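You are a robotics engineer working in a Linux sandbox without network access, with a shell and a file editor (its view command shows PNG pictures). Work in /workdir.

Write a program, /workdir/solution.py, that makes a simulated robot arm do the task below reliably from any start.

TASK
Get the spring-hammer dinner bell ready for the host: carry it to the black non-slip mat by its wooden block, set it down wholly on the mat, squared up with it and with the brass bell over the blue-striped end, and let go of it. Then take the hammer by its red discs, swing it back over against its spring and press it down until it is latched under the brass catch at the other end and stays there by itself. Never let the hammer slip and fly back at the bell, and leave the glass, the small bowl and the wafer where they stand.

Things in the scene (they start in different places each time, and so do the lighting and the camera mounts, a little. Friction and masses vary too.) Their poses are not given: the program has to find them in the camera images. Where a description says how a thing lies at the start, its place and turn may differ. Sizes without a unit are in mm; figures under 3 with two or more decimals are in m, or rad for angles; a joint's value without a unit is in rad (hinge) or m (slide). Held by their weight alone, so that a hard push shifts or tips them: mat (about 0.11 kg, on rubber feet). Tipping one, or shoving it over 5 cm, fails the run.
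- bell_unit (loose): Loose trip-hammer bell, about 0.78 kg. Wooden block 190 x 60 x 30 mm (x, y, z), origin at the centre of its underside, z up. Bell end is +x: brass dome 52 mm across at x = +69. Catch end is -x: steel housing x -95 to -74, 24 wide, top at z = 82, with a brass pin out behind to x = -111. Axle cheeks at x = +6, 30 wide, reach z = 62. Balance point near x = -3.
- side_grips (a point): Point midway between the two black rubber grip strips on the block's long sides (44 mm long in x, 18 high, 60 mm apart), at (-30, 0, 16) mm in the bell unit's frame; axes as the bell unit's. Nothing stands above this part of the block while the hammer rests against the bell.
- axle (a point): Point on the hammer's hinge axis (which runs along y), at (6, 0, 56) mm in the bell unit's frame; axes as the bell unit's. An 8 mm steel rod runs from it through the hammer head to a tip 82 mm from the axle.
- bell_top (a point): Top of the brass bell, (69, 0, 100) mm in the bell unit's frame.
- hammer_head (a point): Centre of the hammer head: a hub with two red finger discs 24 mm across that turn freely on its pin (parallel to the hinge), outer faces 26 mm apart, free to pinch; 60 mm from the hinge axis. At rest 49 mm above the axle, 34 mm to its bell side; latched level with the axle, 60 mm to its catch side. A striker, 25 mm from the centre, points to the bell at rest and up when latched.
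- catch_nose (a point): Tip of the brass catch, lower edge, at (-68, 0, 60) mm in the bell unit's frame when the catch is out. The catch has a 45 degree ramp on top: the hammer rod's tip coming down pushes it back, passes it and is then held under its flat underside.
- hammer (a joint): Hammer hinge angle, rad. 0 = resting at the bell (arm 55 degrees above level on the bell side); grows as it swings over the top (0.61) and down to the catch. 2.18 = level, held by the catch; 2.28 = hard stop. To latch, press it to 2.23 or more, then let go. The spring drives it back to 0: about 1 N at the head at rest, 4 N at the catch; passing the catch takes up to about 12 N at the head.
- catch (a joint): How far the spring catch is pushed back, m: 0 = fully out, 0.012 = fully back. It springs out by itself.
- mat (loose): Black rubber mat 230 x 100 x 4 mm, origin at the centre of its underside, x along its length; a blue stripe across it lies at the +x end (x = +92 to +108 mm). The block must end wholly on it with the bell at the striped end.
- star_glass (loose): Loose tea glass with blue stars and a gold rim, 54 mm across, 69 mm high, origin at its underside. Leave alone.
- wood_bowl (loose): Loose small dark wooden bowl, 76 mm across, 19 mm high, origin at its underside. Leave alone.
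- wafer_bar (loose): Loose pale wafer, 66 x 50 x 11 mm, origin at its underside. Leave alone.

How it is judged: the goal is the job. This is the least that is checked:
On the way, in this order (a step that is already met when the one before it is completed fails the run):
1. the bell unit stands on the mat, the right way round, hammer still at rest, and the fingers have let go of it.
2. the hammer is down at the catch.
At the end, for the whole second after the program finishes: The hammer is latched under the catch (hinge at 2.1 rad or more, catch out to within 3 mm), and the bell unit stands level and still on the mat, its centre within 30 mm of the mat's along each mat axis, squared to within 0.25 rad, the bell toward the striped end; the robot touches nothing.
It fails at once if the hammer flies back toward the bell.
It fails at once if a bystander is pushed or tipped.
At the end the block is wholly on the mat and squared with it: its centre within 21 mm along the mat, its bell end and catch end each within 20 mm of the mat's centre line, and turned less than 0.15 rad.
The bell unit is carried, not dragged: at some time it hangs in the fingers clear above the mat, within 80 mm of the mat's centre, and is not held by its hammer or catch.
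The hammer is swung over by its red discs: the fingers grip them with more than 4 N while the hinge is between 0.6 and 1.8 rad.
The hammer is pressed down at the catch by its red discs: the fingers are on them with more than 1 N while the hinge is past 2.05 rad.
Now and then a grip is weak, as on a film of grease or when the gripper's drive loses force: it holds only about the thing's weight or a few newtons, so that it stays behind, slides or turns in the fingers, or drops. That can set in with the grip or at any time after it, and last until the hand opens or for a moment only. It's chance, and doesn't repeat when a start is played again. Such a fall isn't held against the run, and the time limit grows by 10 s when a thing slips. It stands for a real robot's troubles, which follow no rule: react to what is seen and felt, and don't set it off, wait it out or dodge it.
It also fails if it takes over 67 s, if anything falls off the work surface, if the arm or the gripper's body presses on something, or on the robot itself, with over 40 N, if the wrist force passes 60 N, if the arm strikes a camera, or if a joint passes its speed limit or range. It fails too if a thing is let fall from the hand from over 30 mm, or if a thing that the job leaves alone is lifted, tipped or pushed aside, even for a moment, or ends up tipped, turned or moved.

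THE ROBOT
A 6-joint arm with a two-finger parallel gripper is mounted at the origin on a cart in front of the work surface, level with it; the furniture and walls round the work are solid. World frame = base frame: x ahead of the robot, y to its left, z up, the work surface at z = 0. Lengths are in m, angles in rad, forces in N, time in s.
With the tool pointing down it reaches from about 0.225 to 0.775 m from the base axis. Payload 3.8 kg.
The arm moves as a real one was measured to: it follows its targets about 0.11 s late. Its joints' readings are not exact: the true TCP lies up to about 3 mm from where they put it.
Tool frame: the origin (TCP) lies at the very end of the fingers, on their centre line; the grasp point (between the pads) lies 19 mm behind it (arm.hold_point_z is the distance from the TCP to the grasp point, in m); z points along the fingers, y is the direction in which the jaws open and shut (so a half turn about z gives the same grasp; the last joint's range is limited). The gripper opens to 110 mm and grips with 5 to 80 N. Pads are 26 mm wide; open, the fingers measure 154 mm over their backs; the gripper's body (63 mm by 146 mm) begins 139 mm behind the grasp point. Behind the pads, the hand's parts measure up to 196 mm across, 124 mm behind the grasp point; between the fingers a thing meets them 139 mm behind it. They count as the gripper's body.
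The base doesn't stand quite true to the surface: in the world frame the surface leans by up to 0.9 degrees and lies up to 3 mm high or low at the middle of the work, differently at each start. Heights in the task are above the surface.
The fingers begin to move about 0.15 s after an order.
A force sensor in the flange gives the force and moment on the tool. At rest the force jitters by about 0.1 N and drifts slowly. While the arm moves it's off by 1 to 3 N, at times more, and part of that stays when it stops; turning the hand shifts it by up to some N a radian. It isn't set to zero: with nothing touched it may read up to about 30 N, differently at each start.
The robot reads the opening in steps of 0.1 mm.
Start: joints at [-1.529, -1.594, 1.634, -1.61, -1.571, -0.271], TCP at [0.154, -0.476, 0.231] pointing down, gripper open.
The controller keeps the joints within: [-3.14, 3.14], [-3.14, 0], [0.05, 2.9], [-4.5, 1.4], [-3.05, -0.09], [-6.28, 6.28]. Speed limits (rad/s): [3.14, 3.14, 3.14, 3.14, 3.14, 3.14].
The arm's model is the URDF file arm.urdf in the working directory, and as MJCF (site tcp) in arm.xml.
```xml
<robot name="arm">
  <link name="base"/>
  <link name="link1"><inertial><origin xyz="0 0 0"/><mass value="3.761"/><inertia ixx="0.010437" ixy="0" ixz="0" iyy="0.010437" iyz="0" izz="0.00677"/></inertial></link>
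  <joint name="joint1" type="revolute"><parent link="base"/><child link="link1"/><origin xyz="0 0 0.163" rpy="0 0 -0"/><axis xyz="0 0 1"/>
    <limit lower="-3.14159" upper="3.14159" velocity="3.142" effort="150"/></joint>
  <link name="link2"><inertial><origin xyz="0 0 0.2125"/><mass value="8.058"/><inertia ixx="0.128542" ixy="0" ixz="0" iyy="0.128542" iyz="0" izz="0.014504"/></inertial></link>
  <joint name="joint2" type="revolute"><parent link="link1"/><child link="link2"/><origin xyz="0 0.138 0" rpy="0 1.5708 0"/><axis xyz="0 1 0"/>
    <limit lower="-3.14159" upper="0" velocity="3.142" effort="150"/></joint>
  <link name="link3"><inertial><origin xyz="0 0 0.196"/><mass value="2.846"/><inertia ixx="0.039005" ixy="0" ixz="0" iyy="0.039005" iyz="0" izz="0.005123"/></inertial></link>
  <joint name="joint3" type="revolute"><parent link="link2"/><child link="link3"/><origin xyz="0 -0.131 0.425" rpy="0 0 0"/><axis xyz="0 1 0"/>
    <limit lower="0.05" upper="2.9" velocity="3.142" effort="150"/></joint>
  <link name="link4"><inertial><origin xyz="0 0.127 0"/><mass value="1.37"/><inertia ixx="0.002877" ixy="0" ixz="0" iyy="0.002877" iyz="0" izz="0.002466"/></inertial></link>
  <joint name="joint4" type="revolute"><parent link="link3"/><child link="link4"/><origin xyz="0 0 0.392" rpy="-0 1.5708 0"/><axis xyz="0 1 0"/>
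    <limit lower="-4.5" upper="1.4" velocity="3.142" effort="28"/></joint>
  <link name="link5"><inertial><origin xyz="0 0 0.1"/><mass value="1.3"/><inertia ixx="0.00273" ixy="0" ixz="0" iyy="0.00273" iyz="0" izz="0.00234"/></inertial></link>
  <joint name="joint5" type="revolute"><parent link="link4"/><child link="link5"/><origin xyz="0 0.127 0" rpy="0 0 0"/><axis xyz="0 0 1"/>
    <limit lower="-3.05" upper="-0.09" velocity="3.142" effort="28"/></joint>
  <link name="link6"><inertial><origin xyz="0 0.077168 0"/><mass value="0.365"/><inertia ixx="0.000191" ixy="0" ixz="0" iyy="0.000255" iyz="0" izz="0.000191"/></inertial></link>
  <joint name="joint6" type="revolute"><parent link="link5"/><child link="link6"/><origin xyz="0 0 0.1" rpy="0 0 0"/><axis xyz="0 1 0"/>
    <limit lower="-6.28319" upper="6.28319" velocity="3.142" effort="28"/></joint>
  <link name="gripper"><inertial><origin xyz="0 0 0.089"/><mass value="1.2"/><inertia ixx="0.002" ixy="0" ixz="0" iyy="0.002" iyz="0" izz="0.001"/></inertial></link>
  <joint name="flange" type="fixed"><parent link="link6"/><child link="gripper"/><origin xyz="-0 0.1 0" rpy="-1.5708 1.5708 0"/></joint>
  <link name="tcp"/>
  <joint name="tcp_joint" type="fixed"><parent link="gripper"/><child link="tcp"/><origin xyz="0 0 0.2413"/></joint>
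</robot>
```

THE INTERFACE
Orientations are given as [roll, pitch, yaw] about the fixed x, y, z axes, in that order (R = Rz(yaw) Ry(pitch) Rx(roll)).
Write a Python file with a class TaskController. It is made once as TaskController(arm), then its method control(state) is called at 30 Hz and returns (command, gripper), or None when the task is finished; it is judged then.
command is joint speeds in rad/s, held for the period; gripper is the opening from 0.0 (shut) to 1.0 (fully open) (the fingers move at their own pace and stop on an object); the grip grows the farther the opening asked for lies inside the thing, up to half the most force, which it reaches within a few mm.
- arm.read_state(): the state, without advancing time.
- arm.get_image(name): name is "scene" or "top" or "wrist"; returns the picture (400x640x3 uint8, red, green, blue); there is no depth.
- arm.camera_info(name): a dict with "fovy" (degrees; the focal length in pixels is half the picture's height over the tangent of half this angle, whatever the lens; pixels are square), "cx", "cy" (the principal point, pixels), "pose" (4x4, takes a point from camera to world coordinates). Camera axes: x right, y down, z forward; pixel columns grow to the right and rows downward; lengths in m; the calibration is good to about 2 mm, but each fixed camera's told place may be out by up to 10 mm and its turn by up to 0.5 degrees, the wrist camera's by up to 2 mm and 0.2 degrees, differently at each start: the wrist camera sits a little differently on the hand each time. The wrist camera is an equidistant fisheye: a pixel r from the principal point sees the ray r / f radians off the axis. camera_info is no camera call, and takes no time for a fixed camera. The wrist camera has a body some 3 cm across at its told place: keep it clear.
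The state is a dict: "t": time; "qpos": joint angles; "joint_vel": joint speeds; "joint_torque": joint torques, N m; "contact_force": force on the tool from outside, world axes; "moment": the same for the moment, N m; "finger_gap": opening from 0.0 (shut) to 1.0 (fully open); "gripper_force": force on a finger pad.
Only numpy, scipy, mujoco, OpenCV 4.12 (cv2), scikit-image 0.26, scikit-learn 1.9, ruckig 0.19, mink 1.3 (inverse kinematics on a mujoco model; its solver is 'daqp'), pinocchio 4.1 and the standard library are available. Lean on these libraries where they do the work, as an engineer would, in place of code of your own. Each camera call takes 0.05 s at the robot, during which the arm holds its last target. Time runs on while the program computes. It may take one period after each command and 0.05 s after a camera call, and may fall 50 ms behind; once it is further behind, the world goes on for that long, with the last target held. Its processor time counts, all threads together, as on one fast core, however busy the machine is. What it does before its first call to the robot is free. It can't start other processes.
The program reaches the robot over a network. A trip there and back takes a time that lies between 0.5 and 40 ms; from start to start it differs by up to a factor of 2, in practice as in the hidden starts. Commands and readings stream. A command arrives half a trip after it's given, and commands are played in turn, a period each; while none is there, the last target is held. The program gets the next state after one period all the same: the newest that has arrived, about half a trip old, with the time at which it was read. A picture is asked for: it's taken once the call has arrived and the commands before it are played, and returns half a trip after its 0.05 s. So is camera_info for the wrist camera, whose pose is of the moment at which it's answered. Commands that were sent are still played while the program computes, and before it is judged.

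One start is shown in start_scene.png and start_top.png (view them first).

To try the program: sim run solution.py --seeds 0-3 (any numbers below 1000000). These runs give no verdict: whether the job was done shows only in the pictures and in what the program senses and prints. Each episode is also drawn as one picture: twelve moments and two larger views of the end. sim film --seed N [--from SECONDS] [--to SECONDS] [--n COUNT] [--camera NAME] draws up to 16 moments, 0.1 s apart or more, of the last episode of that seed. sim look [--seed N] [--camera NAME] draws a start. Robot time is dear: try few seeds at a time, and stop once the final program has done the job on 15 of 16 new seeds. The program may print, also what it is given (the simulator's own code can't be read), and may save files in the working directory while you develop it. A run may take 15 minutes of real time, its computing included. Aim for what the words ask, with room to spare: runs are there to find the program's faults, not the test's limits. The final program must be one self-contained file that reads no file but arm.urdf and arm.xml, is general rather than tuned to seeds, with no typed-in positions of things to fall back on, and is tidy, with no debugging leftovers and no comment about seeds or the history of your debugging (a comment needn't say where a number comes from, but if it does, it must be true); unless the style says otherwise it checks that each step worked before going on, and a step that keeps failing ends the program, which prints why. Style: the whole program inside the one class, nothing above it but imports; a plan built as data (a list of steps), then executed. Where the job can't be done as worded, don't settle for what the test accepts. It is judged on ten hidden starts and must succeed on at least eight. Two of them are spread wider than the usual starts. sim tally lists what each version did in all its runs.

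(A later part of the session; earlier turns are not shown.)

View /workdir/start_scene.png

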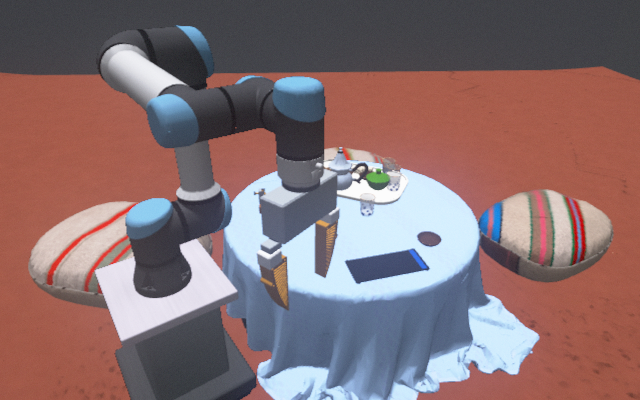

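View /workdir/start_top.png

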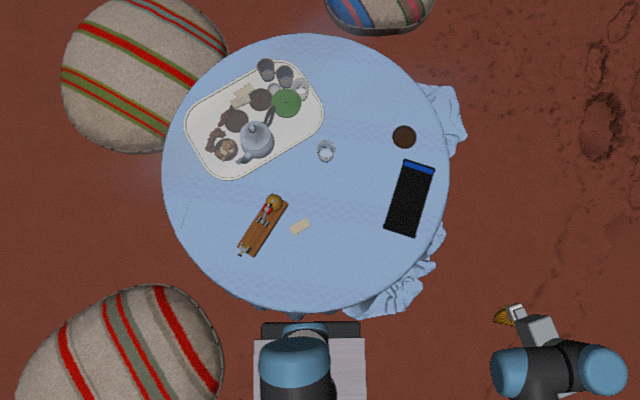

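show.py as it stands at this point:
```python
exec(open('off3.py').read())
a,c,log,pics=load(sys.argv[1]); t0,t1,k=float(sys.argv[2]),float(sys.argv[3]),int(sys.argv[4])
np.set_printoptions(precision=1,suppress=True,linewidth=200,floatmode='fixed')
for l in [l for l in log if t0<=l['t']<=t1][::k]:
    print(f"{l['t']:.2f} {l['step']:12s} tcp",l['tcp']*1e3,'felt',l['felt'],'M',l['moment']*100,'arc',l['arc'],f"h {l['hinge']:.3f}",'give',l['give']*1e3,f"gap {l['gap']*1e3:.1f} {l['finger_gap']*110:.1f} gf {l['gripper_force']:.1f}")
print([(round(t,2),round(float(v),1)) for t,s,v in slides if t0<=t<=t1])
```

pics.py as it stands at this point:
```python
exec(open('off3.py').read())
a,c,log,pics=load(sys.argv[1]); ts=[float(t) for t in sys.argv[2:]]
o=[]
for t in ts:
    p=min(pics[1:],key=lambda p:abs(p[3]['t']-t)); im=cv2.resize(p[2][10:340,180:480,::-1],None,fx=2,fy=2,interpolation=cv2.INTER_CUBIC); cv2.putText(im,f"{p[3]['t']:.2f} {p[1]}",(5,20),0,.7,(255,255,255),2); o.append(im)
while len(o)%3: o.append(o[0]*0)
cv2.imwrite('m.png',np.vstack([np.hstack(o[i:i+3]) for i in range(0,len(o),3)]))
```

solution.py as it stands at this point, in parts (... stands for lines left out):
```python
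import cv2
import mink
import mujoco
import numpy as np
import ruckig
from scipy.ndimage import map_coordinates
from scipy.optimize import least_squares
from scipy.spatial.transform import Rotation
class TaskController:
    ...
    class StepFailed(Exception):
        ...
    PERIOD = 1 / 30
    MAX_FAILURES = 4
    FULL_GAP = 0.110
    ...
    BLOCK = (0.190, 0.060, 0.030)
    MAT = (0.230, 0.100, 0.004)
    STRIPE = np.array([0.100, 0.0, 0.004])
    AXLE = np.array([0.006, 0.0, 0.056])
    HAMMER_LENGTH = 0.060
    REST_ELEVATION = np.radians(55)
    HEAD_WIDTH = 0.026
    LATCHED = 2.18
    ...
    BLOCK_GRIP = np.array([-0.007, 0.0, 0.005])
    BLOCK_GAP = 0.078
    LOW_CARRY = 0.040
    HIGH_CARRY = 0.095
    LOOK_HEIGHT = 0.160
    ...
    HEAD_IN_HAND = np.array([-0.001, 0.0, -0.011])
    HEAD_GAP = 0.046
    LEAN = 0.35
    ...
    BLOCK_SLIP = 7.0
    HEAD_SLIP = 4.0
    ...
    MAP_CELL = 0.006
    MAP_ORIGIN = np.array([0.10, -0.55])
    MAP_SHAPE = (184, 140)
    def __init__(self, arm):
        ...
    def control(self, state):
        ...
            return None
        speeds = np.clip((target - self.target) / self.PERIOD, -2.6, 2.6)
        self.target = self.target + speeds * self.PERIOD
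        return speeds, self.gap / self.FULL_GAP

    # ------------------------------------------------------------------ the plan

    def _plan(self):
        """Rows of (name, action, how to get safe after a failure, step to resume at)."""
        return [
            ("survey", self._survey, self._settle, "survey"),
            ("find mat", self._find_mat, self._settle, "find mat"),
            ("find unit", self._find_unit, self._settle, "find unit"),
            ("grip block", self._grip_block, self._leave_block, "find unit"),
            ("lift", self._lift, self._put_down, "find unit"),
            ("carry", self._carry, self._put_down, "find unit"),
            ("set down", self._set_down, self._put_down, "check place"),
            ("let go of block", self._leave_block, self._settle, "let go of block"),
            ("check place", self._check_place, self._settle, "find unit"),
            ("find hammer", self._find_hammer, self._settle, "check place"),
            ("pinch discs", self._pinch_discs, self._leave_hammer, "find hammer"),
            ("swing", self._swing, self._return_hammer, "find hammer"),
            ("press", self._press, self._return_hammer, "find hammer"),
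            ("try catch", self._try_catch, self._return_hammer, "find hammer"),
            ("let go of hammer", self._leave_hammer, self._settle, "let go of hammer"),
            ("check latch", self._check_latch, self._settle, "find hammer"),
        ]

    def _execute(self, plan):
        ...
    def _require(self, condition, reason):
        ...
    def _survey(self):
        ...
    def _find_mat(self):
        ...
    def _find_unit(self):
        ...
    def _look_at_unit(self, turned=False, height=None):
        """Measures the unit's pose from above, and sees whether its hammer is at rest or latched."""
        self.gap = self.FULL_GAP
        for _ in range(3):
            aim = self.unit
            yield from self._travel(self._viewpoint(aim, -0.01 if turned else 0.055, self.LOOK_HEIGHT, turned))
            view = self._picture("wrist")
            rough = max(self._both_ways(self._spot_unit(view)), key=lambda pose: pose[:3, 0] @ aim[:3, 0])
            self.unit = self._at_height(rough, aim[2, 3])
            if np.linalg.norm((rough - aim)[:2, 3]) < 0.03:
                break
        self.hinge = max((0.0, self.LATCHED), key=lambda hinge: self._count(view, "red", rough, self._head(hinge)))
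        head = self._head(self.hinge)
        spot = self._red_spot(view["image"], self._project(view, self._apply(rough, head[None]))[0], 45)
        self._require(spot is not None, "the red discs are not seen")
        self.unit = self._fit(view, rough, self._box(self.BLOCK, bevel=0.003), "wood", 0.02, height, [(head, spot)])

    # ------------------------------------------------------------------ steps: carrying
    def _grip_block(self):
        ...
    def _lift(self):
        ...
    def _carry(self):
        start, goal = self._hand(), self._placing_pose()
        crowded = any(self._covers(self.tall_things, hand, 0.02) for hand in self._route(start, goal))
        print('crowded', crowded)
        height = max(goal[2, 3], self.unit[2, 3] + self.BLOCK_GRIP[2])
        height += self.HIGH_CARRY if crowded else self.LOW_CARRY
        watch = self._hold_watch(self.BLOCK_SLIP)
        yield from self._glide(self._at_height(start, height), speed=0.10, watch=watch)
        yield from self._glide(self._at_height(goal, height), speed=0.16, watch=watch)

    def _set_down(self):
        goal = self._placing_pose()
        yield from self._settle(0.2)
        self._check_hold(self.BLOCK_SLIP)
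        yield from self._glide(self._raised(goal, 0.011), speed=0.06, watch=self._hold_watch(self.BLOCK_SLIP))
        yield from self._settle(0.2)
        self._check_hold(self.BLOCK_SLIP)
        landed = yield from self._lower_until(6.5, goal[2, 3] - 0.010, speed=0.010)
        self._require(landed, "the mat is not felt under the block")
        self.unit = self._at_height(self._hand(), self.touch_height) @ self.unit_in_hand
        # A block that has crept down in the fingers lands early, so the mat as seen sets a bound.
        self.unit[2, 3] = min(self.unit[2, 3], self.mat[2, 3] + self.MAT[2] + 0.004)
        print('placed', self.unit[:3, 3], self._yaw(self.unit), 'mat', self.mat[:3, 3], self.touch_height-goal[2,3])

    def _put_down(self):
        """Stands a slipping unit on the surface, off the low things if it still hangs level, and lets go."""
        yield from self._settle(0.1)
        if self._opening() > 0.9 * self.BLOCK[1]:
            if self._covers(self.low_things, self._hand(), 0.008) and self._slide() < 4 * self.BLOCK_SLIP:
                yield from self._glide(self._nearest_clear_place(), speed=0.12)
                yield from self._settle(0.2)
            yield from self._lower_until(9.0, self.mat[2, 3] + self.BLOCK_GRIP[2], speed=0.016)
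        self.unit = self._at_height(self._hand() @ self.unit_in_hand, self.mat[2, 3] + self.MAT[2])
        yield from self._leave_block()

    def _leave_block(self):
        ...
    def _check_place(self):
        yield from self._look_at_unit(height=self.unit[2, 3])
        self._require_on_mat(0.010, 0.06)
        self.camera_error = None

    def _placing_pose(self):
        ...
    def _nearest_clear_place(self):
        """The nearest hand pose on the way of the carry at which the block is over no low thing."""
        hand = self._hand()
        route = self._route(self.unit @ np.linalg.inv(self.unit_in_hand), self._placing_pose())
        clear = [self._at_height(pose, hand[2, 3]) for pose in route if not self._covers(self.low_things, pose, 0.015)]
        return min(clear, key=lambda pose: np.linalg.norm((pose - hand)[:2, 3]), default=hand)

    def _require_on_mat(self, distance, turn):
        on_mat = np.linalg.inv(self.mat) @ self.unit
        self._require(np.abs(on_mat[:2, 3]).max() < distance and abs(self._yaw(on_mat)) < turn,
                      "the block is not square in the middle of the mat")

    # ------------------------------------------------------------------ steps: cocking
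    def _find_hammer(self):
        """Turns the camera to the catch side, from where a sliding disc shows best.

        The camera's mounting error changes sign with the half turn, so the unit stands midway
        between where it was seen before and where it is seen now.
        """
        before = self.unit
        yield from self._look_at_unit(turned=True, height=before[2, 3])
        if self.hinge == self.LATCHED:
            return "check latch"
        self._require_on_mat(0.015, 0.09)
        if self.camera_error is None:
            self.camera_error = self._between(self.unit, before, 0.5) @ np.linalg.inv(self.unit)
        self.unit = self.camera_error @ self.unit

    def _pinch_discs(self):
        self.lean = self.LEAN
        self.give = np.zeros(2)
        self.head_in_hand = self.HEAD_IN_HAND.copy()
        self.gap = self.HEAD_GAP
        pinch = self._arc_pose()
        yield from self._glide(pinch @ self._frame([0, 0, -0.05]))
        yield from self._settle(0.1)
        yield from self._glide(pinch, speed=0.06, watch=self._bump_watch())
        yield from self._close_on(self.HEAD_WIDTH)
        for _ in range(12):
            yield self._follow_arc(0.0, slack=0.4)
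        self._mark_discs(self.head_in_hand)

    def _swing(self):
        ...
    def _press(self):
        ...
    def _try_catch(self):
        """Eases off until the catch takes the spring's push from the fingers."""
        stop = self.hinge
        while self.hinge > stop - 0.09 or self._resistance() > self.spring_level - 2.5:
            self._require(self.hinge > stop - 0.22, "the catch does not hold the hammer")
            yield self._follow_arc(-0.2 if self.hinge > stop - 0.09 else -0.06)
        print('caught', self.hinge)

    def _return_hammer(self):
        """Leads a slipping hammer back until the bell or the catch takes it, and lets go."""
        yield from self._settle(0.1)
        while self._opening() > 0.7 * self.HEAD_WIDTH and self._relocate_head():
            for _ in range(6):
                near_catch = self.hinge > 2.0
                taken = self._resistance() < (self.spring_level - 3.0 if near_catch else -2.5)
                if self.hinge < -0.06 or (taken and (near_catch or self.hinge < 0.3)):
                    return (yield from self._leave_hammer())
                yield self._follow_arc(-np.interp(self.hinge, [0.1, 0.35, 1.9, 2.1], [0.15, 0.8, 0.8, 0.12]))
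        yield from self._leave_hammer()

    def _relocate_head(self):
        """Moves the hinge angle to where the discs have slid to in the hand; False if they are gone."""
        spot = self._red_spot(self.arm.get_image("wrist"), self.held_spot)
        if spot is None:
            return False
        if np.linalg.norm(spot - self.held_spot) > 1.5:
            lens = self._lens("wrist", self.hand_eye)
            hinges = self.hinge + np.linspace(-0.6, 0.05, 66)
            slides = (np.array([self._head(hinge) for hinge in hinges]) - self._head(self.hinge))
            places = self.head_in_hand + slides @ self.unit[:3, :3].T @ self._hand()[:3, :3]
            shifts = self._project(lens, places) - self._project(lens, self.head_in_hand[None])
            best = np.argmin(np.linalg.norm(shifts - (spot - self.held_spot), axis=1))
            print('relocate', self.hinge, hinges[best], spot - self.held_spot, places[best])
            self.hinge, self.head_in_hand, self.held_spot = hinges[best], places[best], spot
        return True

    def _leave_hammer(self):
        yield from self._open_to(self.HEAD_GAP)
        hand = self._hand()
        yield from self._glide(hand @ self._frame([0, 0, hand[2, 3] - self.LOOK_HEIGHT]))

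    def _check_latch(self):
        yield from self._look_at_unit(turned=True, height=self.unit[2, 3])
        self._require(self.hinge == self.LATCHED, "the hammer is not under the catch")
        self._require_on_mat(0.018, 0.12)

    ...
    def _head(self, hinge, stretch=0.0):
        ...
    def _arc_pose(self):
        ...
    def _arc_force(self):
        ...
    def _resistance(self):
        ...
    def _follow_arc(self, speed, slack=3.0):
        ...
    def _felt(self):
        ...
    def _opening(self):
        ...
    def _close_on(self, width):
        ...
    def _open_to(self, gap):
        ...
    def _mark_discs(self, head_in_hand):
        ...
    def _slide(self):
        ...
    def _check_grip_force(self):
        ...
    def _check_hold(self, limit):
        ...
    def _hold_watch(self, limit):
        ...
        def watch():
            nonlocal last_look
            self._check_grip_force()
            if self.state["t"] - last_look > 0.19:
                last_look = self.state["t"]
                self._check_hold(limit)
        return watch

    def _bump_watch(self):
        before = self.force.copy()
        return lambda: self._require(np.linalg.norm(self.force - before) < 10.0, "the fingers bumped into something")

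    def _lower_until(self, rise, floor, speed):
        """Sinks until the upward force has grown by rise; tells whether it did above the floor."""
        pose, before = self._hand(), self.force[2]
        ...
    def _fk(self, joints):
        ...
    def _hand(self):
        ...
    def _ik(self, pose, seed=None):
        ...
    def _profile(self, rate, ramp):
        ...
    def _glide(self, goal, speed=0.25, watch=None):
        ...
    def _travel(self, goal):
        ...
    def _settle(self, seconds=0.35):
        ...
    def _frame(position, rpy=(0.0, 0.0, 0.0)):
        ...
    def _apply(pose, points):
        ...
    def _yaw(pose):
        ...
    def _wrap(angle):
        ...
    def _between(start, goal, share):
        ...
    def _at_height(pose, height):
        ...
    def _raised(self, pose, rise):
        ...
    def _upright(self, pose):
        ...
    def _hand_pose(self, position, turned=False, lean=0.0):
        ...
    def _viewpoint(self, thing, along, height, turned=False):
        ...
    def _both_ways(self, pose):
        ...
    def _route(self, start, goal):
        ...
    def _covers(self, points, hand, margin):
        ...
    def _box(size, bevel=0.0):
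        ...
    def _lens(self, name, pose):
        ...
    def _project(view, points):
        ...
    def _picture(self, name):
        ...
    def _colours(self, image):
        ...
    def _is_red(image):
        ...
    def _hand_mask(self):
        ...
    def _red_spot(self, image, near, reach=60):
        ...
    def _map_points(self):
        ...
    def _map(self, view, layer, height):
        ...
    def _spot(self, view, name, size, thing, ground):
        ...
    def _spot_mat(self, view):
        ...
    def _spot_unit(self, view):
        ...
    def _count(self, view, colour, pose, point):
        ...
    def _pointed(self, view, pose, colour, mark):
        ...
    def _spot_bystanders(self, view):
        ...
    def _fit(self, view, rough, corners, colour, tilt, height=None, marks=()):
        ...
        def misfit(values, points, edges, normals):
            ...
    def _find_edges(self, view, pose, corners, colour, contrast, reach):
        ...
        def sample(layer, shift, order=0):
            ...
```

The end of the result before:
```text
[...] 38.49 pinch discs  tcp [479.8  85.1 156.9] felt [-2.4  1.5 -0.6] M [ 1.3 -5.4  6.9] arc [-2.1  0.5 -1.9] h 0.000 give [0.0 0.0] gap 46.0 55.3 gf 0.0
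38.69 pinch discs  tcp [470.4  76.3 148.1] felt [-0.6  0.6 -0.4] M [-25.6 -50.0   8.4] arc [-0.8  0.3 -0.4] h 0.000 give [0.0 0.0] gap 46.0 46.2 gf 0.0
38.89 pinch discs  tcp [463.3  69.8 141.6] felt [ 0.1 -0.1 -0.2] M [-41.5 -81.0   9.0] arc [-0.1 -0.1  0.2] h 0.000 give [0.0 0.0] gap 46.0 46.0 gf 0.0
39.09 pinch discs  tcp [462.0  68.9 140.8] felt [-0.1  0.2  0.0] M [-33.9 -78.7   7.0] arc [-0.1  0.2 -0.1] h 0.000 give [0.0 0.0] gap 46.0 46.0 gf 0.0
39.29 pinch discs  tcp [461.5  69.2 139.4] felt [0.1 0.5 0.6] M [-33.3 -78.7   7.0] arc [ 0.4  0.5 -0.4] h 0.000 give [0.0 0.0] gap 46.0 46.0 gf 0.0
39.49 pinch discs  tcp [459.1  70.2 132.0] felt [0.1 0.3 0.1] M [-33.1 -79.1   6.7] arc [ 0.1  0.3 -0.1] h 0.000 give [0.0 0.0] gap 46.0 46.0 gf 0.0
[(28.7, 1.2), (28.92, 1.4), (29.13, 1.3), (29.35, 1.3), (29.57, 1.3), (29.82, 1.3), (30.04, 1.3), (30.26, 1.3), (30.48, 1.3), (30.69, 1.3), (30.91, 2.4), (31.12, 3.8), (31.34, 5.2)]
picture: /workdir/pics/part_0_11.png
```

```bash
cd /workdir; cat > ed6.py <<'E'
exec(open('edlib.py').read())
import re
s=re.sub(r"\n +print\('(touch|crowded|placed|stop|caught|relocate|fit)'.*","",s)
s=re.sub(r"\n.*self\.spots.*","",s); s=re.sub(r"\n.*self\.scores.*","",s)
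rep('''        """Measures the unit's pose from above, and sees whether its hammer is at rest or latched."""''',
'''        """Measures the unit's pose from above and sees whether its hammer is latched; returns the picture."""''')
rep('''0.02, height, [(head, spot)])
''','''0.02, height, [(head, spot)])
        return view
''')
rep('''        watch = self._hold_watch(self.BLOCK_SLIP)
''','''        watch = self._load_watch()
''')
rep('''speed=0.06, watch=self._hold_watch(self.BLOCK_SLIP))''','''speed=0.06, watch=self._load_watch())''')
rep('''    def _bump_watch(self):
''','''    def _load_watch(self):
        """The hold watch for the block, which also notices the loss of its weight at once."""
        hold, loaded = self._hold_watch(self.BLOCK_SLIP), self.force[2]

        def watch():
            self._require(self.force[2] < loaded + 5.0, "the unit's weight is off the fingers")
            hold()
        return watch

    def _bump_watch(self):
''')
rep('''        yield from self._settle(0.1)
        if self._opening() > 0.9 * self.BLOCK[1]:
''','''        yield from self._settle(0.07)
        if self._opening() > 0.9 * self.BLOCK[1] and self._felt()[2] < -2.5:
''')
rep('''        yield from self._look_at_unit(height=self.unit[2, 3])
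        self._require_on_mat(0.010, 0.06)
''','''        view = yield from self._look_at_unit(height=self.unit[2, 3])
        self.mat = self._mat_again(view)
        self._require_on(self.mat, 0.009, 0.05)
''')
sect('    def _require_on_mat','    # ------','''    def _mat_again(self, view):
        return self._fit(view, self.mat, self._box(self.MAT), "mat", 0.005, height=self.mat[2, 3])

    def _require_on(self, mat, distance, turn):
        on_mat = np.linalg.inv(mat) @ self.unit
        self._require(np.abs(on_mat[:2, 3]).max() < distance and abs(self._yaw(on_mat)) < turn,
                      "the block is not square in the middle of the mat")

''')
rep('''        yield from self._look_at_unit(turned=True, height=before[2, 3])
''','''        view = yield from self._look_at_unit(turned=True, height=before[2, 3])
''')
rep("self._require_on_mat(0.015, 0.09)","self._require_on(self._mat_again(view), 0.011, 0.06)")
rep('''        yield from self._look_at_unit(turned=True, height=self.unit[2, 3])
''','''        view = yield from self._look_at_unit(turned=True, height=self.unit[2, 3])
''')
rep("self._require_on_mat(0.018, 0.12)","self._require_on(self._mat_again(view), 0.013, 0.07)")
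rep("self.spring_level - 2.5:","self.spring_level - 3.2:")
sect('    def _return_hammer','    def _leave_hammer','''    def _return_hammer(self):
        """Leads a slipping hammer back until the bell or the catch takes it, and lets go."""
        yield from self._settle(0.1)
        for period in range(round(8.0 / self.PERIOD)):
            if period % 6 == 0 and not self._relocate_head():
                break
            caught = self.hinge > 2.0 and self._resistance() < self.spring_level - 4.5
            resting = self.hinge < -0.06 or (self.hinge < 0.3 and self._resistance() < -2.5)
            if caught or resting:
                break
            yield self._follow_arc(-np.interp(self.hinge, [0.05, 0.3, 1.9, 2.1], [0.15, 0.85, 0.85, 0.12]))
        yield from self._leave_hammer()

    def _relocate_head(self):
        """Moves the hinge angle to where the discs have slid in the hand; False if they have left it."""
        spot = self._red_spot(self.arm.get_image("wrist"), self.held_spot)
        if spot is None or self._opening() < 0.7 * self.HEAD_WIDTH:
            return False
        if np.linalg.norm(spot - self.held_spot) > 1.5:
            lens = self._lens("wrist", self.hand_eye)
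            hinges = self.hinge + np.linspace(-0.6, 0.05, 66)
            slides = np.array([self._head(hinge) for hinge in hinges]) - self._head(self.hinge)
            places = self.head_in_hand + slides @ self.unit[:3, :3].T @ self._hand()[:3, :3]
            shifts = self._project(lens, places) - self._project(lens, self.head_in_hand[None])
            best = np.argmin(np.linalg.norm(shifts - (spot - self.held_spot), axis=1))
            self.hinge, self.head_in_hand, self.held_spot = hinges[best], places[best], spot
        return abs(self.head_in_hand[0]) < 0.028 and self.head_in_hand[2] < 0.012

''')
save()
E
python ed6.py; grep -n "print" solution.py
python - <<'E'
s=open('mk.sh').read()
s=s.replace("    def _plan(self):","""    def _require_on(self,mat,*a):
        m=np.linalg.inv(mat)@self.unit; print(f'  {self.step}: on mat',(m[:2,3]*1e3).round(1),round(self._yaw(m),3),'hinge',self.hinge); super()._require_on(mat,*a)
    def _relocate_head(self):
        h=self.hinge; r=super()._relocate_head()
        if h!=self.hinge or not r: print('  reloc',round(h,2),round(self.hinge,2),self.head_in_hand*1e3,r)
        return r
    def _plan(self):""")
open('mk.sh','w').write(s)
E
sh mk.sh f1.py "('carry',2.3,0.00185,99,True)"; sh mk.sh f2.py "('swing',1.0,0.00225,99,True)"; sh mk.sh f3.py "('press',0.6,0.0021,1.0,True)"; sh mk.sh f4.py "('lift',0,0.0021,99,True)"
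(sim run f1.py --seeds 10 >o1 & sim run f2.py --seeds 11 >o2 & sim run f3.py --seeds 12 >o3 & sim run f4.py --seeds 13 >o4; wait); cat o1 o2 o3 o4
```

```text
128:                print(f"{self.state['t']:.1f} s: '{name}' failed: {reason}")
133:                    print(f"Stopped: could not recover from '{name}': {reason}")
136:                    print(f"Stopped: '{name}' keeps failing.")
139:        print(f"{self.state['t']:.1f} s: the bell stands on the mat with its hammer latched.")
seed 10: ran (49.39 s, 0.79 s of it while the program computed)
  peaks (forces smoothed over 0.04 s; joint_speed as a share of its limit): {'wrist_N': 17.38, 'joint_speed': 0.73}
  printed:
    d/r_23853009.pkl
    FAULT at 11.7833 0.0
    12.3 s: 'carry' failed: it slips in the fingers
      check place: on mat [-0.9  0.4] -0.004 hinge 0.0
      find hammer: on mat [-0.5  0.4] -0.004 hinge 0.0
      check latch: on mat [-2.9  0.1] -0.005 hinge 2.18
    47.9 s: the bell stands on the mat with its hammer latched.
    max slide {'press': 1.6, 'swing': 1.1, 'set down': 0.7, 'carry': 37.9, 'lift': 0.5}
seed 10 drawn, picture: /workdir/pics/film_19_10.png
1 run
seed 11: ran (46.83 s, 0.96 s of it while the program computed)
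  peaks (forces smoothed over 0.04 s; joint_speed as a share of its limit): {'wrist_N': 18.18, 'joint_speed': 0.72}
  printed:
    d/r_23853710.pkl
      check place: on mat [-0.4  1.1] -0.001 hinge 0.0
      find hammer: on mat [-0.3  1.2] -0.002 hinge 0.0
    FAULT at 25.8 0.36774844543944935
    26.4 s: 'swing' failed: it slips in the fingers
      reloc 0.62 0.02 [ 34.3908   0.     -13.2521] False
      find hammer: on mat [-0.2  1. ] -0.002 hinge 0.0
      check latch: on mat [-0.2  1.5] -0.001 hinge 2.18
    45.3 s: the bell stands on the mat with its hammer latched.
    max slide {'swing': 43.5, 'set down': 0.6, 'press': 1.4, 'lift': 0.4, 'carry': 0.6}
seed 11 drawn, picture: /workdir/pics/film_21_11.png
1 run
seed 12: ran (57.18 s, 0.74 s of it while the program computed)
  peaks (forces smoothed over 0.04 s; joint_speed as a share of its limit): {'wrist_N': 16.96, 'joint_speed': 0.73}
  printed:
    d/r_23852953.pkl
      check place: on mat [-0.6  2.9] -0.001 hinge 0.0
      find hammer: on mat [-0.3  3. ] -0.002 hinge 0.0
    FAULT at 31.8083 1.9896560356151103
    32.6 s: 'press' failed: it slips in the fingers
      reloc 2.11 1.98 [  0.0646  -0.     -18.7215] True
      reloc 0.81 0.82 [ -0.4445   0.     -18.4039] True
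      find hammer: on mat [-0.3  3.1] -0.003 hinge 0.0
      check latch: on mat [-0.2  3.5] -0.002 hinge 2.18
    55.7 s: the bell stands on the mat with its hammer latched.
    max slide {'set down': 0.7, 'press': 4.4, 'swing': 1.1, 'carry': 1.4, 'lift': 0.3}
seed 12 drawn, picture: /workdir/pics/film_20_12.png
1 run
seed 13: ran (58.58 s, 1.35 s of it while the program computed)
  peaks (forces smoothed over 0.04 s; joint_speed as a share of its limit): {'wrist_N': 15.58, 'joint_speed': 0.72}
  printed:
    d/r_23851978.pkl
    FAULT at 8.7667 0.0
    9.7 s: 'lift' failed: the unit's weight is not felt
    18.2 s: 'lift' failed: it slips in the fingers
      check place: on mat [-0.5  0.5] -0.0 hinge 0.0
      find hammer: on mat [-0.   0.5] -0.001 hinge 0.0
      check latch: on mat [-0.4  0.2] -0.001 hinge 2.18
    57.1 s: the bell stands on the mat with its hammer latched.
    max slide {'carry': 2.2, 'press': 2.2, 'set down': 1.1, 'swing': 1.4, 'lift': 7.3}
seed 13 drawn, picture: /workdir/pics/film_18_13.png
1 run
```

```bash
cd /workdir; python show.py d/r_23851978.pkl 16.6 20.5 3 | cut -c1-200; python show.py d/r_23852953.pkl 32.4 37.5 8| cut -c1-200; python show.py d/r_23853009.pkl 11.7 13.5 3| cut -c1-200;  python pics.py d/r_23853009.pkl 4.5 12.05 12.3 14 25 47
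```

View /workdir/m.png

```text
16.61 grip block   tcp [449.8 109.6   5.5] felt [-0.0 -0.1 -0.1] M [-3.6 -2.8 13.6] arc [-0.1 -0.1  0.1] h 0.000 give [0.0 0.0] gap 64.0 76.1 gf 0.0
16.71 grip block   tcp [449.8 109.6   5.5] felt [-0.0  0.1 -0.1] M [-4.5 -4.1 15.0] arc [-0.1  0.0 -0.0] h 0.000 give [0.0 0.0] gap 58.0 70.7 gf 0.0
16.81 grip block   tcp [449.8 109.6   5.5] felt [-0.1  0.0  0.0] M [-4.3 -2.9 14.1] arc [-0.0 -0.0 -0.1] h 0.000 give [0.0 0.0] gap 52.0 64.7 gf 0.0
16.91 grip block   tcp [449.9 109.8   5.6] felt [-0.1 -0.5 -0.2] M [-16.1   3.1  15.1] arc [ 0.0 -0.4  0.4] h 0.000 give [0.0 0.0] gap 48.0 58.8 gf 12.9
17.01 grip block   tcp [449.9 109.8   5.6] felt [ 1.1  0.8 -0.5] M [ 27.4 -38.3  14.2] arc [-0.3  1.4  0.4] h 0.000 give [0.0 0.0] gap 48.0 57.6 gf 40.0
17.11 grip block   tcp [449.9 109.8   5.6] felt [ 1.2  1.2 -0.6] M [ 27.5 -38.3  14.5] arc [-0.4  1.7  0.4] h 0.000 give [0.0 0.0] gap 48.0 57.6 gf 40.0
17.21 lift         tcp [449.9 109.8   5.6] felt [ 1.3  1.2 -0.7] M [ 27.3 -38.1  14.1] arc [-0.4  1.8  0.5] h 0.000 give [0.0 0.0] gap 48.0 57.6 gf 40.0
17.36 lift         tcp [449.9 109.8   5.6] felt [ 1.5  1.2 -1.0] M [ 28.3 -49.4  13.9] arc [-0.6  2.0  0.8] h 0.000 give [0.0 0.0] gap 48.0 57.6 gf 40.0
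17.46 lift         tcp [449.6 109.7   5.7] felt [ 1.1  0.4 -5.1] M [ -5.0 -18.3  16.0] arc [-3.8  1.1  3.4] h 0.000 give [0.0 0.0] gap 48.0 57.6 gf 40.0
17.56 lift         tcp [449.1 109.7   6.5] felt [ 0.2  0.0 -7.8] M [-1.8  1.9 14.3] arc [-6.3  0.2  4.6] h 0.000 give [0.0 0.0] gap 48.0 57.6 gf 40.0
17.66 lift         tcp [449.1 109.7   8.9] felt [ 0.0  0.2 -8.2] M [-0.9  0.8 14.4] arc [-6.7  0.2  4.6] h 0.000 give [0.0 0.0] gap 48.0 57.6 gf 40.0
17.76 lift         tcp [449.1 109.7  11.9] felt [ 0.0 -0.1 -8.1] M [-1.1  0.7 14.7] arc [-6.5  0.0  4.7] h 0.000 give [0.0 0.0] gap 48.0 57.6 gf 40.0
17.86 lift         tcp [449.2 109.7  14.6] felt [-0.5 -0.2 -7.8] M [-2.1  0.4 14.5] arc [-6.5 -0.4  4.3] h 0.000 give [0.0 0.0] gap 48.0 57.6 gf 40.0
17.96 lift         tcp [449.2 109.7  16.3] felt [-0.4  0.1 -7.5] M [-1.5  0.2 14.4] arc [-6.4 -0.2  4.0] h 0.000 give [0.0 0.0] gap 48.0 57.6 gf 40.0
18.06 lift         tcp [449.2 109.7  16.9] felt [-0.6  0.2 -6.1] M [-5.8 14.1 13.9] arc [-5.3 -0.2  3.0] h 0.000 give [0.0 0.0] gap 48.0 57.3 gf 40.3
18.16 lift         tcp [449.5 109.6  17.2] felt [-0.6  0.2 -3.5] M [-14.1  26.1  14.1] arc [-3.1 -0.2  1.6] h 0.000 give [0.0 0.0] gap 48.0 56.2 gf 40.0
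18.31 R:lift       tcp [449.5 109.6  17.3] felt [-0.9 -0.1 -2.9] M [-14.9  16.4  15.4] arc [-2.7 -0.6  1.2] h 0.000 give [0.0 0.0] gap 48.0 56.2 gf 40.0
18.41 R:lift       tcp [449.5 109.6  17.1] felt [-2.3  0.0  1.5] M [-23.2 105.0  15.8] arc [ 0.2 -1.6 -2.2] h 0.000 give [0.0 0.0] gap 48.0 56.2 gf 40.0
18.51 R:lift       tcp [449.7 109.5  16.3] felt [-3.0 -1.4  4.7] M [-63.8  85.3  15.3] arc [ 3.1 -3.1 -3.7] h 0.000 give [0.0 0.0] gap 48.0 56.3 gf 40.0
18.61 R:lift       tcp [449.8 109.4  15.7] felt [-2.8 -1.8  5.4] M [-71.8  82.4  14.4] arc [ 3.9 -3.3 -3.8] h 0.000 give [0.0 0.0] gap 48.0 56.4 gf 40.0
18.71 R:lift       tcp [449.8 109.4  15.4] felt [-2.6 -1.9  5.5] M [-77.2  81.3  15.1] arc [ 4.1 -3.2 -3.7] h 0.000 give [0.0 0.0] gap 48.0 56.4 gf 40.0
18.81 R:lift       tcp [449.8 109.4  15.1] felt [-2.6 -2.2  5.5] M [-80.0  79.3  14.7] arc [ 4.3 -3.4 -3.5] h 0.000 give [0.0 0.0] gap 48.0 56.6 gf 40.0
18.91 R:lift       tcp [449.8 109.4  14.7] felt [-2.6 -2.2  5.5] M [-82.9  77.3  15.9] arc [ 4.2 -3.4 -3.5] h 0.000 give [0.0 0.0] gap 48.0 56.6 gf 40.0
19.01 R:lift       tcp [449.8 109.4  14.4] felt [-2.5 -2.3  5.5] M [-84.6  75.9  16.2] arc [ 4.3 -3.4 -3.4] h 0.000 give [0.0 0.0] gap 48.0 56.6 gf 40.0
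19.11 R:lift       tcp [449.8 109.3  14.1] felt [-2.5 -2.4  5.6] M [-85.4  75.9  16.0] arc [ 4.4 -3.5 -3.3] h 0.000 give [0.0 0.0] gap 48.0 56.7 gf 40.0
19.21 R:lift       tcp [449.8 109.3  13.8] felt [-2.4 -2.4  5.5] M [-87.1  74.4  16.1] arc [ 4.4 -3.4 -3.2] h 0.000 give [0.0 0.0] gap 48.0 56.7 gf 40.0
19.31 R:lift       tcp [449.8 109.3  13.5] felt [-2.4 -2.4  5.5] M [-86.6  74.5  15.8] arc [ 4.5 -3.4 -3.2] h 0.000 give [0.0 0.0] gap 48.0 56.7 gf 40.0
19.41 R:lift       tcp [449.8 109.3  13.1] felt [-2.4 -2.1  5.6] M [-87.7  74.2  16.3] arc [ 4.4 -3.3 -3.5] h 0.000 give [0.0 0.0] gap 48.0 56.8 gf 40.0
19.51 R:lift       tcp [449.9 109.3  12.8] felt [-2.4 -2.2  5.6] M [-87.8  74.1  16.7] arc [ 4.4 -3.3 -3.4] h 0.000 give [0.0 0.0] gap 48.0 56.8 gf 40.0
19.61 R:lift       tcp [449.8 109.3  12.5] felt [-2.4 -2.2  5.8] M [-89.3  74.2  15.7] arc [ 4.6 -3.3 -3.5] h 0.000 give [0.0 0.0] gap 48.0 56.8 gf 40.0
19.71 R:lift       tcp [449.8 109.3  12.2] felt [-2.3 -2.1  5.8] M [-88.8  73.7  16.3] arc [ 4.6 -3.2 -3.5] h 0.000 give [0.0 0.0] gap 48.0 56.8 gf 40.0
19.81 R:lift       tcp [449.9 109.3  11.9] felt [-2.3 -2.3  5.7] M [-89.5  74.3  15.8] arc [ 4.5 -3.3 -3.3] h 0.000 give [0.0 0.0] gap 48.0 56.9 gf 40.0
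19.91 R:lift       tcp [449.9 109.3  11.5] felt [-2.5 -2.2  5.7] M [-89.1  73.3  16.1] arc [ 4.4 -3.4 -3.5] h 0.000 give [0.0 0.0] gap 48.0 56.9 gf 40.0
20.01 R:lift       tcp [449.8 109.3  11.2] felt [-2.1 -2.2  5.9] M [-89.1  73.9  15.6] arc [ 4.8 -3.1 -3.4] h 0.000 give [0.0 0.0] gap 48.0 56.9 gf 40.0
20.11 R:lift       tcp [449.8 109.3  10.9] felt [-2.3 -2.2  5.7] M [-89.8  73.4  16.7] arc [ 4.6 -3.2 -3.4] h 0.000 give [0.0 0.0] gap 48.0 56.9 gf 40.0
20.21 R:lift       tcp [449.8 109.3  10.6] felt [-2.4 -2.5  5.9] M [-90.3  73.3  15.4] arc [ 4.7 -3.5 -3.4] h 0.000 give [0.0 0.0] gap 48.0 56.9 gf 40.0
20.31 R:lift       tcp [449.8 109.3  10.3] felt [-2.4 -2.3  5.7] M [-90.2  74.8  16.1] arc [ 4.5 -3.4 -3.4] h 0.000 give [0.0 0.0] gap 48.0 57.1 gf 40.0
20.41 R:lift       tcp [449.8 109.3   9.9] felt [-2.2 -2.3  5.9] M [-89.9  74.0  16.0] arc [ 4.8 -3.2 -3.4] h 0.000 give [0.0 0.0] gap 48.0 57.1 gf 40.0
[(18.19, 7.3)]
32.47 press        tcp [ 501.6 -292.1   56.9] felt [0.7 0.9 3.1] M [-1.3 -2.9  3.1] arc [-0.2  1.1  3.1] h 2.096 give [-0.1  0.0] gap 14.0 25.7 gf 1.6
32.83 R:press      tcp [ 501.4 -292.0   55.1] felt [0.7 1.0 2.7] M [-2.3  1.4  2.9] arc [0.3 1.2 2.7] h 1.917 give [-0.1  0.0] gap 14.0 25.7 gf 1.6
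33.15 R:press      tcp [ 504.0 -292.7   65.0] felt [0.3 1.3 1.8] M [-2.8 -9.7  4.3] arc [0.9 1.3 1.6] h 1.692 give [-0.1  0.0] gap 14.0 23.6 gf 40.0
33.47 R:press      tcp [ 508.1 -293.9   76.9] felt [-1.9  2.5  3.3] M [41.2 59.3  2.1] arc [4.0 2.0 0.8] h 1.465 give [-0.0  0.0] gap 14.0 23.6 gf 40.0
33.83 R:press      tcp [ 515.3 -295.9   88.6] felt [-1.5  2.4  4.7] M [35.3 32.3 -3.0] arc [5.0 2.0 1.2] h 1.239 give [0.3 0.0] gap 14.0 23.6 gf 40.0
34.16 R:press      tcp [ 523.4 -298.1   96.8] felt [-0.1  2.3  3.0] M [  0.7 -47.9  -1.1] arc [3.0 2.2 0.6] h 1.012 give [0.4 0.0] gap 14.0 23.6 gf 40.0
34.48 R:press      tcp [ 534.7 -301.1  102.5] felt [0.3 1.6 3.9] M [  3.4 -65.2  -6.1] arc [3.8 1.7 0.6] h 0.795 give [0.8 0.0] gap 14.0 23.6 gf 40.0
34.84 R:press      tcp [ 548.9 -304.9  105.3] felt [1.7 0.8 1.9] M [ -17.0 -100.6   -2.4] arc [1.9 1.3 1.4] h 0.569 give [0.8 0.0] gap 14.0 23.6 gf 40.0
35.16 R:press      tcp [ 561.3 -308.2  104.6] felt [1.2 0.6 0.4] M [ -30.2 -110.1   -0.7] arc [0.7 0.9 0.9] h 0.342 give [0.8 0.0] gap 14.0 23.6 gf 40.0
35.48 R:press      tcp [ 573.4 -311.4  101.3] felt [ 1.3  0.7 -0.2] M [ -41.3 -115.8    3.9] arc [0.3 1.0 1.1] h 0.157 give [0.8 0.0] gap 14.0 23.6 gf 40.0
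35.85 R:press      tcp [ 580.8 -313.4   97.6] felt [ 1.3  0.4 -0.7] M [ -47.3 -112.7    5.2] arc [-0.0  0.7  1.4] h 0.070 give [0.8 0.0] gap 14.0 23.6 gf 40.0
36.17 R:press      tcp [ 583.4 -314.1   96.0] felt [ 0.8  0.6 -1.3] M [ -52.7 -110.2    7.8] arc [-0.8  0.7  1.2] h 0.026 give [0.8 0.0] gap 14.0 23.6 gf 40.0
36.48 R:press      tcp [ 585.1 -314.5   94.9] felt [-1.9  1.5  1.7] M [-9.5 34.3  8.1] arc [ 0.1  1.0 -2.7] h -0.009 give [0.8 0.0] gap 46.0 23.6 gf 40.0
36.80 R:press      tcp [ 586.0 -314.8   94.3] felt [-0.7  0.5  0.3] M [-57.4 -66.3  18.3] arc [-0.3  0.3 -0.8] h -0.009 give [0.8 0.0] gap 46.0 42.8 gf 0.0
37.07 R:press      tcp [ 587.8 -315.3  100.0] felt [-0.5  0.5 -1.1] M [-57.1 -64.5  18.0] arc [-1.2  0.3  0.1] h -0.009 give [0.8 0.0] gap 46.0 46.0 gf 0.0
37.33 R:press      tcp [ 601.1 -319.3  138.2] felt [ 0.5 -0.2 -0.3] M [-59.1 -63.6  17.8] arc [ 0.0 -0.1  0.6] h -0.009 give [0.8 0.0] gap 46.0 46.0 gf 0.0
[(32.57, 4.4)]
11.78 carry        tcp [451.2  90.0  46.9] felt [ 0.1 -0.2 -7.2] M [-47.4   2.7  11.4] arc [-5.7 -0.1  4.4] h 0.000 give [0.0 0.0] gap 48.0 57.6 gf 40.0
11.88 carry        tcp [449.7  79.9  47.0] felt [ 0.2  1.2 -7.1] M [22.2 -6.3 12.9] arc [-6.0  1.1  3.8] h 0.000 give [0.0 0.0] gap 48.0 57.6 gf 40.0
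12.03 carry        tcp [447.2  63.2  47.0] felt [ 0.8  1.1 -7.4] M [32.3 -5.9 11.9] arc [-5.9  1.4  4.5] h 0.000 give [0.0 0.0] gap 48.0 59.3 gf 5.2
12.18 carry        tcp [444.4  43.3  47.0] felt [ 0.4 -0.9 -6.9] M [-49.6   0.2  10.6] arc [-5.2 -0.5  4.7] h 0.000 give [0.0 0.0] gap 48.0 59.5 gf 3.2
12.28 carry        tcp [442.8  32.7  47.1] felt [ 0.5  0.3 -4.5] M [19.3 -6.7 10.7] arc [-3.4  0.5  2.9] h 0.000 give [0.0 0.0] gap 48.0 59.5 gf 1.4
12.43 R:carry      tcp [440.6  14.8  47.4] felt [ 0.1 -1.6 -0.4] M [-25.0  -3.3  10.2] arc [ 0.0 -1.5  0.7] h 0.000 give [0.0 0.0] gap 78.0 59.5 gf 0.0
12.53 R:carry      tcp [440.2  12.5  47.4] felt [ 0.2 -0.6 -0.2] M [-6.7 -6.9 10.9] arc [ 0.0 -0.6  0.4] h 0.000 give [0.0 0.0] gap 78.0 59.5 gf 0.0
12.63 R:carry      tcp [440.2  12.2  47.4] felt [ 0.2 -0.1 -0.2] M [-3.3 -8.3 10.7] arc [-0.0 -0.0  0.3] h 0.000 give [0.0 0.0] gap 78.0 61.0 gf 0.0
12.73 R:carry      tcp [440.1  12.2  47.4] felt [ 0.3 -0.1 -0.2] M [-2.2 -7.5 12.1] arc [0.1 0.1 0.4] h 0.000 give [0.0 0.0] gap 78.0 75.5 gf 0.0
12.83 R:carry      tcp [440.1  12.2  47.5] felt [ 0.1 -0.0 -0.3] M [-2.4 -8.6 10.8] arc [-0.2  0.0  0.3] h 0.000 give [0.0 0.0] gap 78.0 77.8 gf 0.0
12.93 R:carry      tcp [439.9  12.2  49.5] felt [ 0.5 -0.1 -0.9] M [-1.9 -7.4  9.9] arc [-0.4  0.0  0.9] h 0.000 give [0.0 0.0] gap 78.0 78.0 gf 0.0
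13.03 R:carry      tcp [439.9  12.2  57.4] felt [ 0.2 -0.2 -1.7] M [-2.4 -6.8  9.6] arc [-1.2 -0.1  1.2] h 0.000 give [0.0 0.0] gap 78.0 78.0 gf 0.0
13.13 R:carry      tcp [439.9  12.2  73.0] felt [ 0.1 -0.1 -1.8] M [-2.5 -6.9 10.5] arc [-1.4 -0.0  1.2] h 0.000 give [0.0 0.0] gap 78.0 78.0 gf 0.0
13.23 R:carry      tcp [440.2  12.2  94.9] felt [ 0.4 -0.1 -0.9] M [-2.0 -6.2  9.1] arc [-0.5 -0.0  0.9] h 0.000 give [0.0 0.0] gap 78.0 78.0 gf 0.0
13.33 R:carry      tcp [440.5  12.1 118.7] felt [ 0.6 -0.5 -0.4] M [-2.1 -6.9  9.5] arc [ 0.1 -0.3  0.8] h 0.000 give [0.0 0.0] gap 78.0 78.0 gf 0.0
13.43 R:carry      tcp [440.6  12.1 139.2] felt [ 0.1 -0.4  0.5] M [-2.8 -6.4 10.0] arc [ 0.6 -0.4 -0.1] h 0.000 give [0.0 0.0] gap 78.0 78.0 gf 0.0
[(11.88, 0.4), (12.1, 0.6), (12.32, 37.9)]
```

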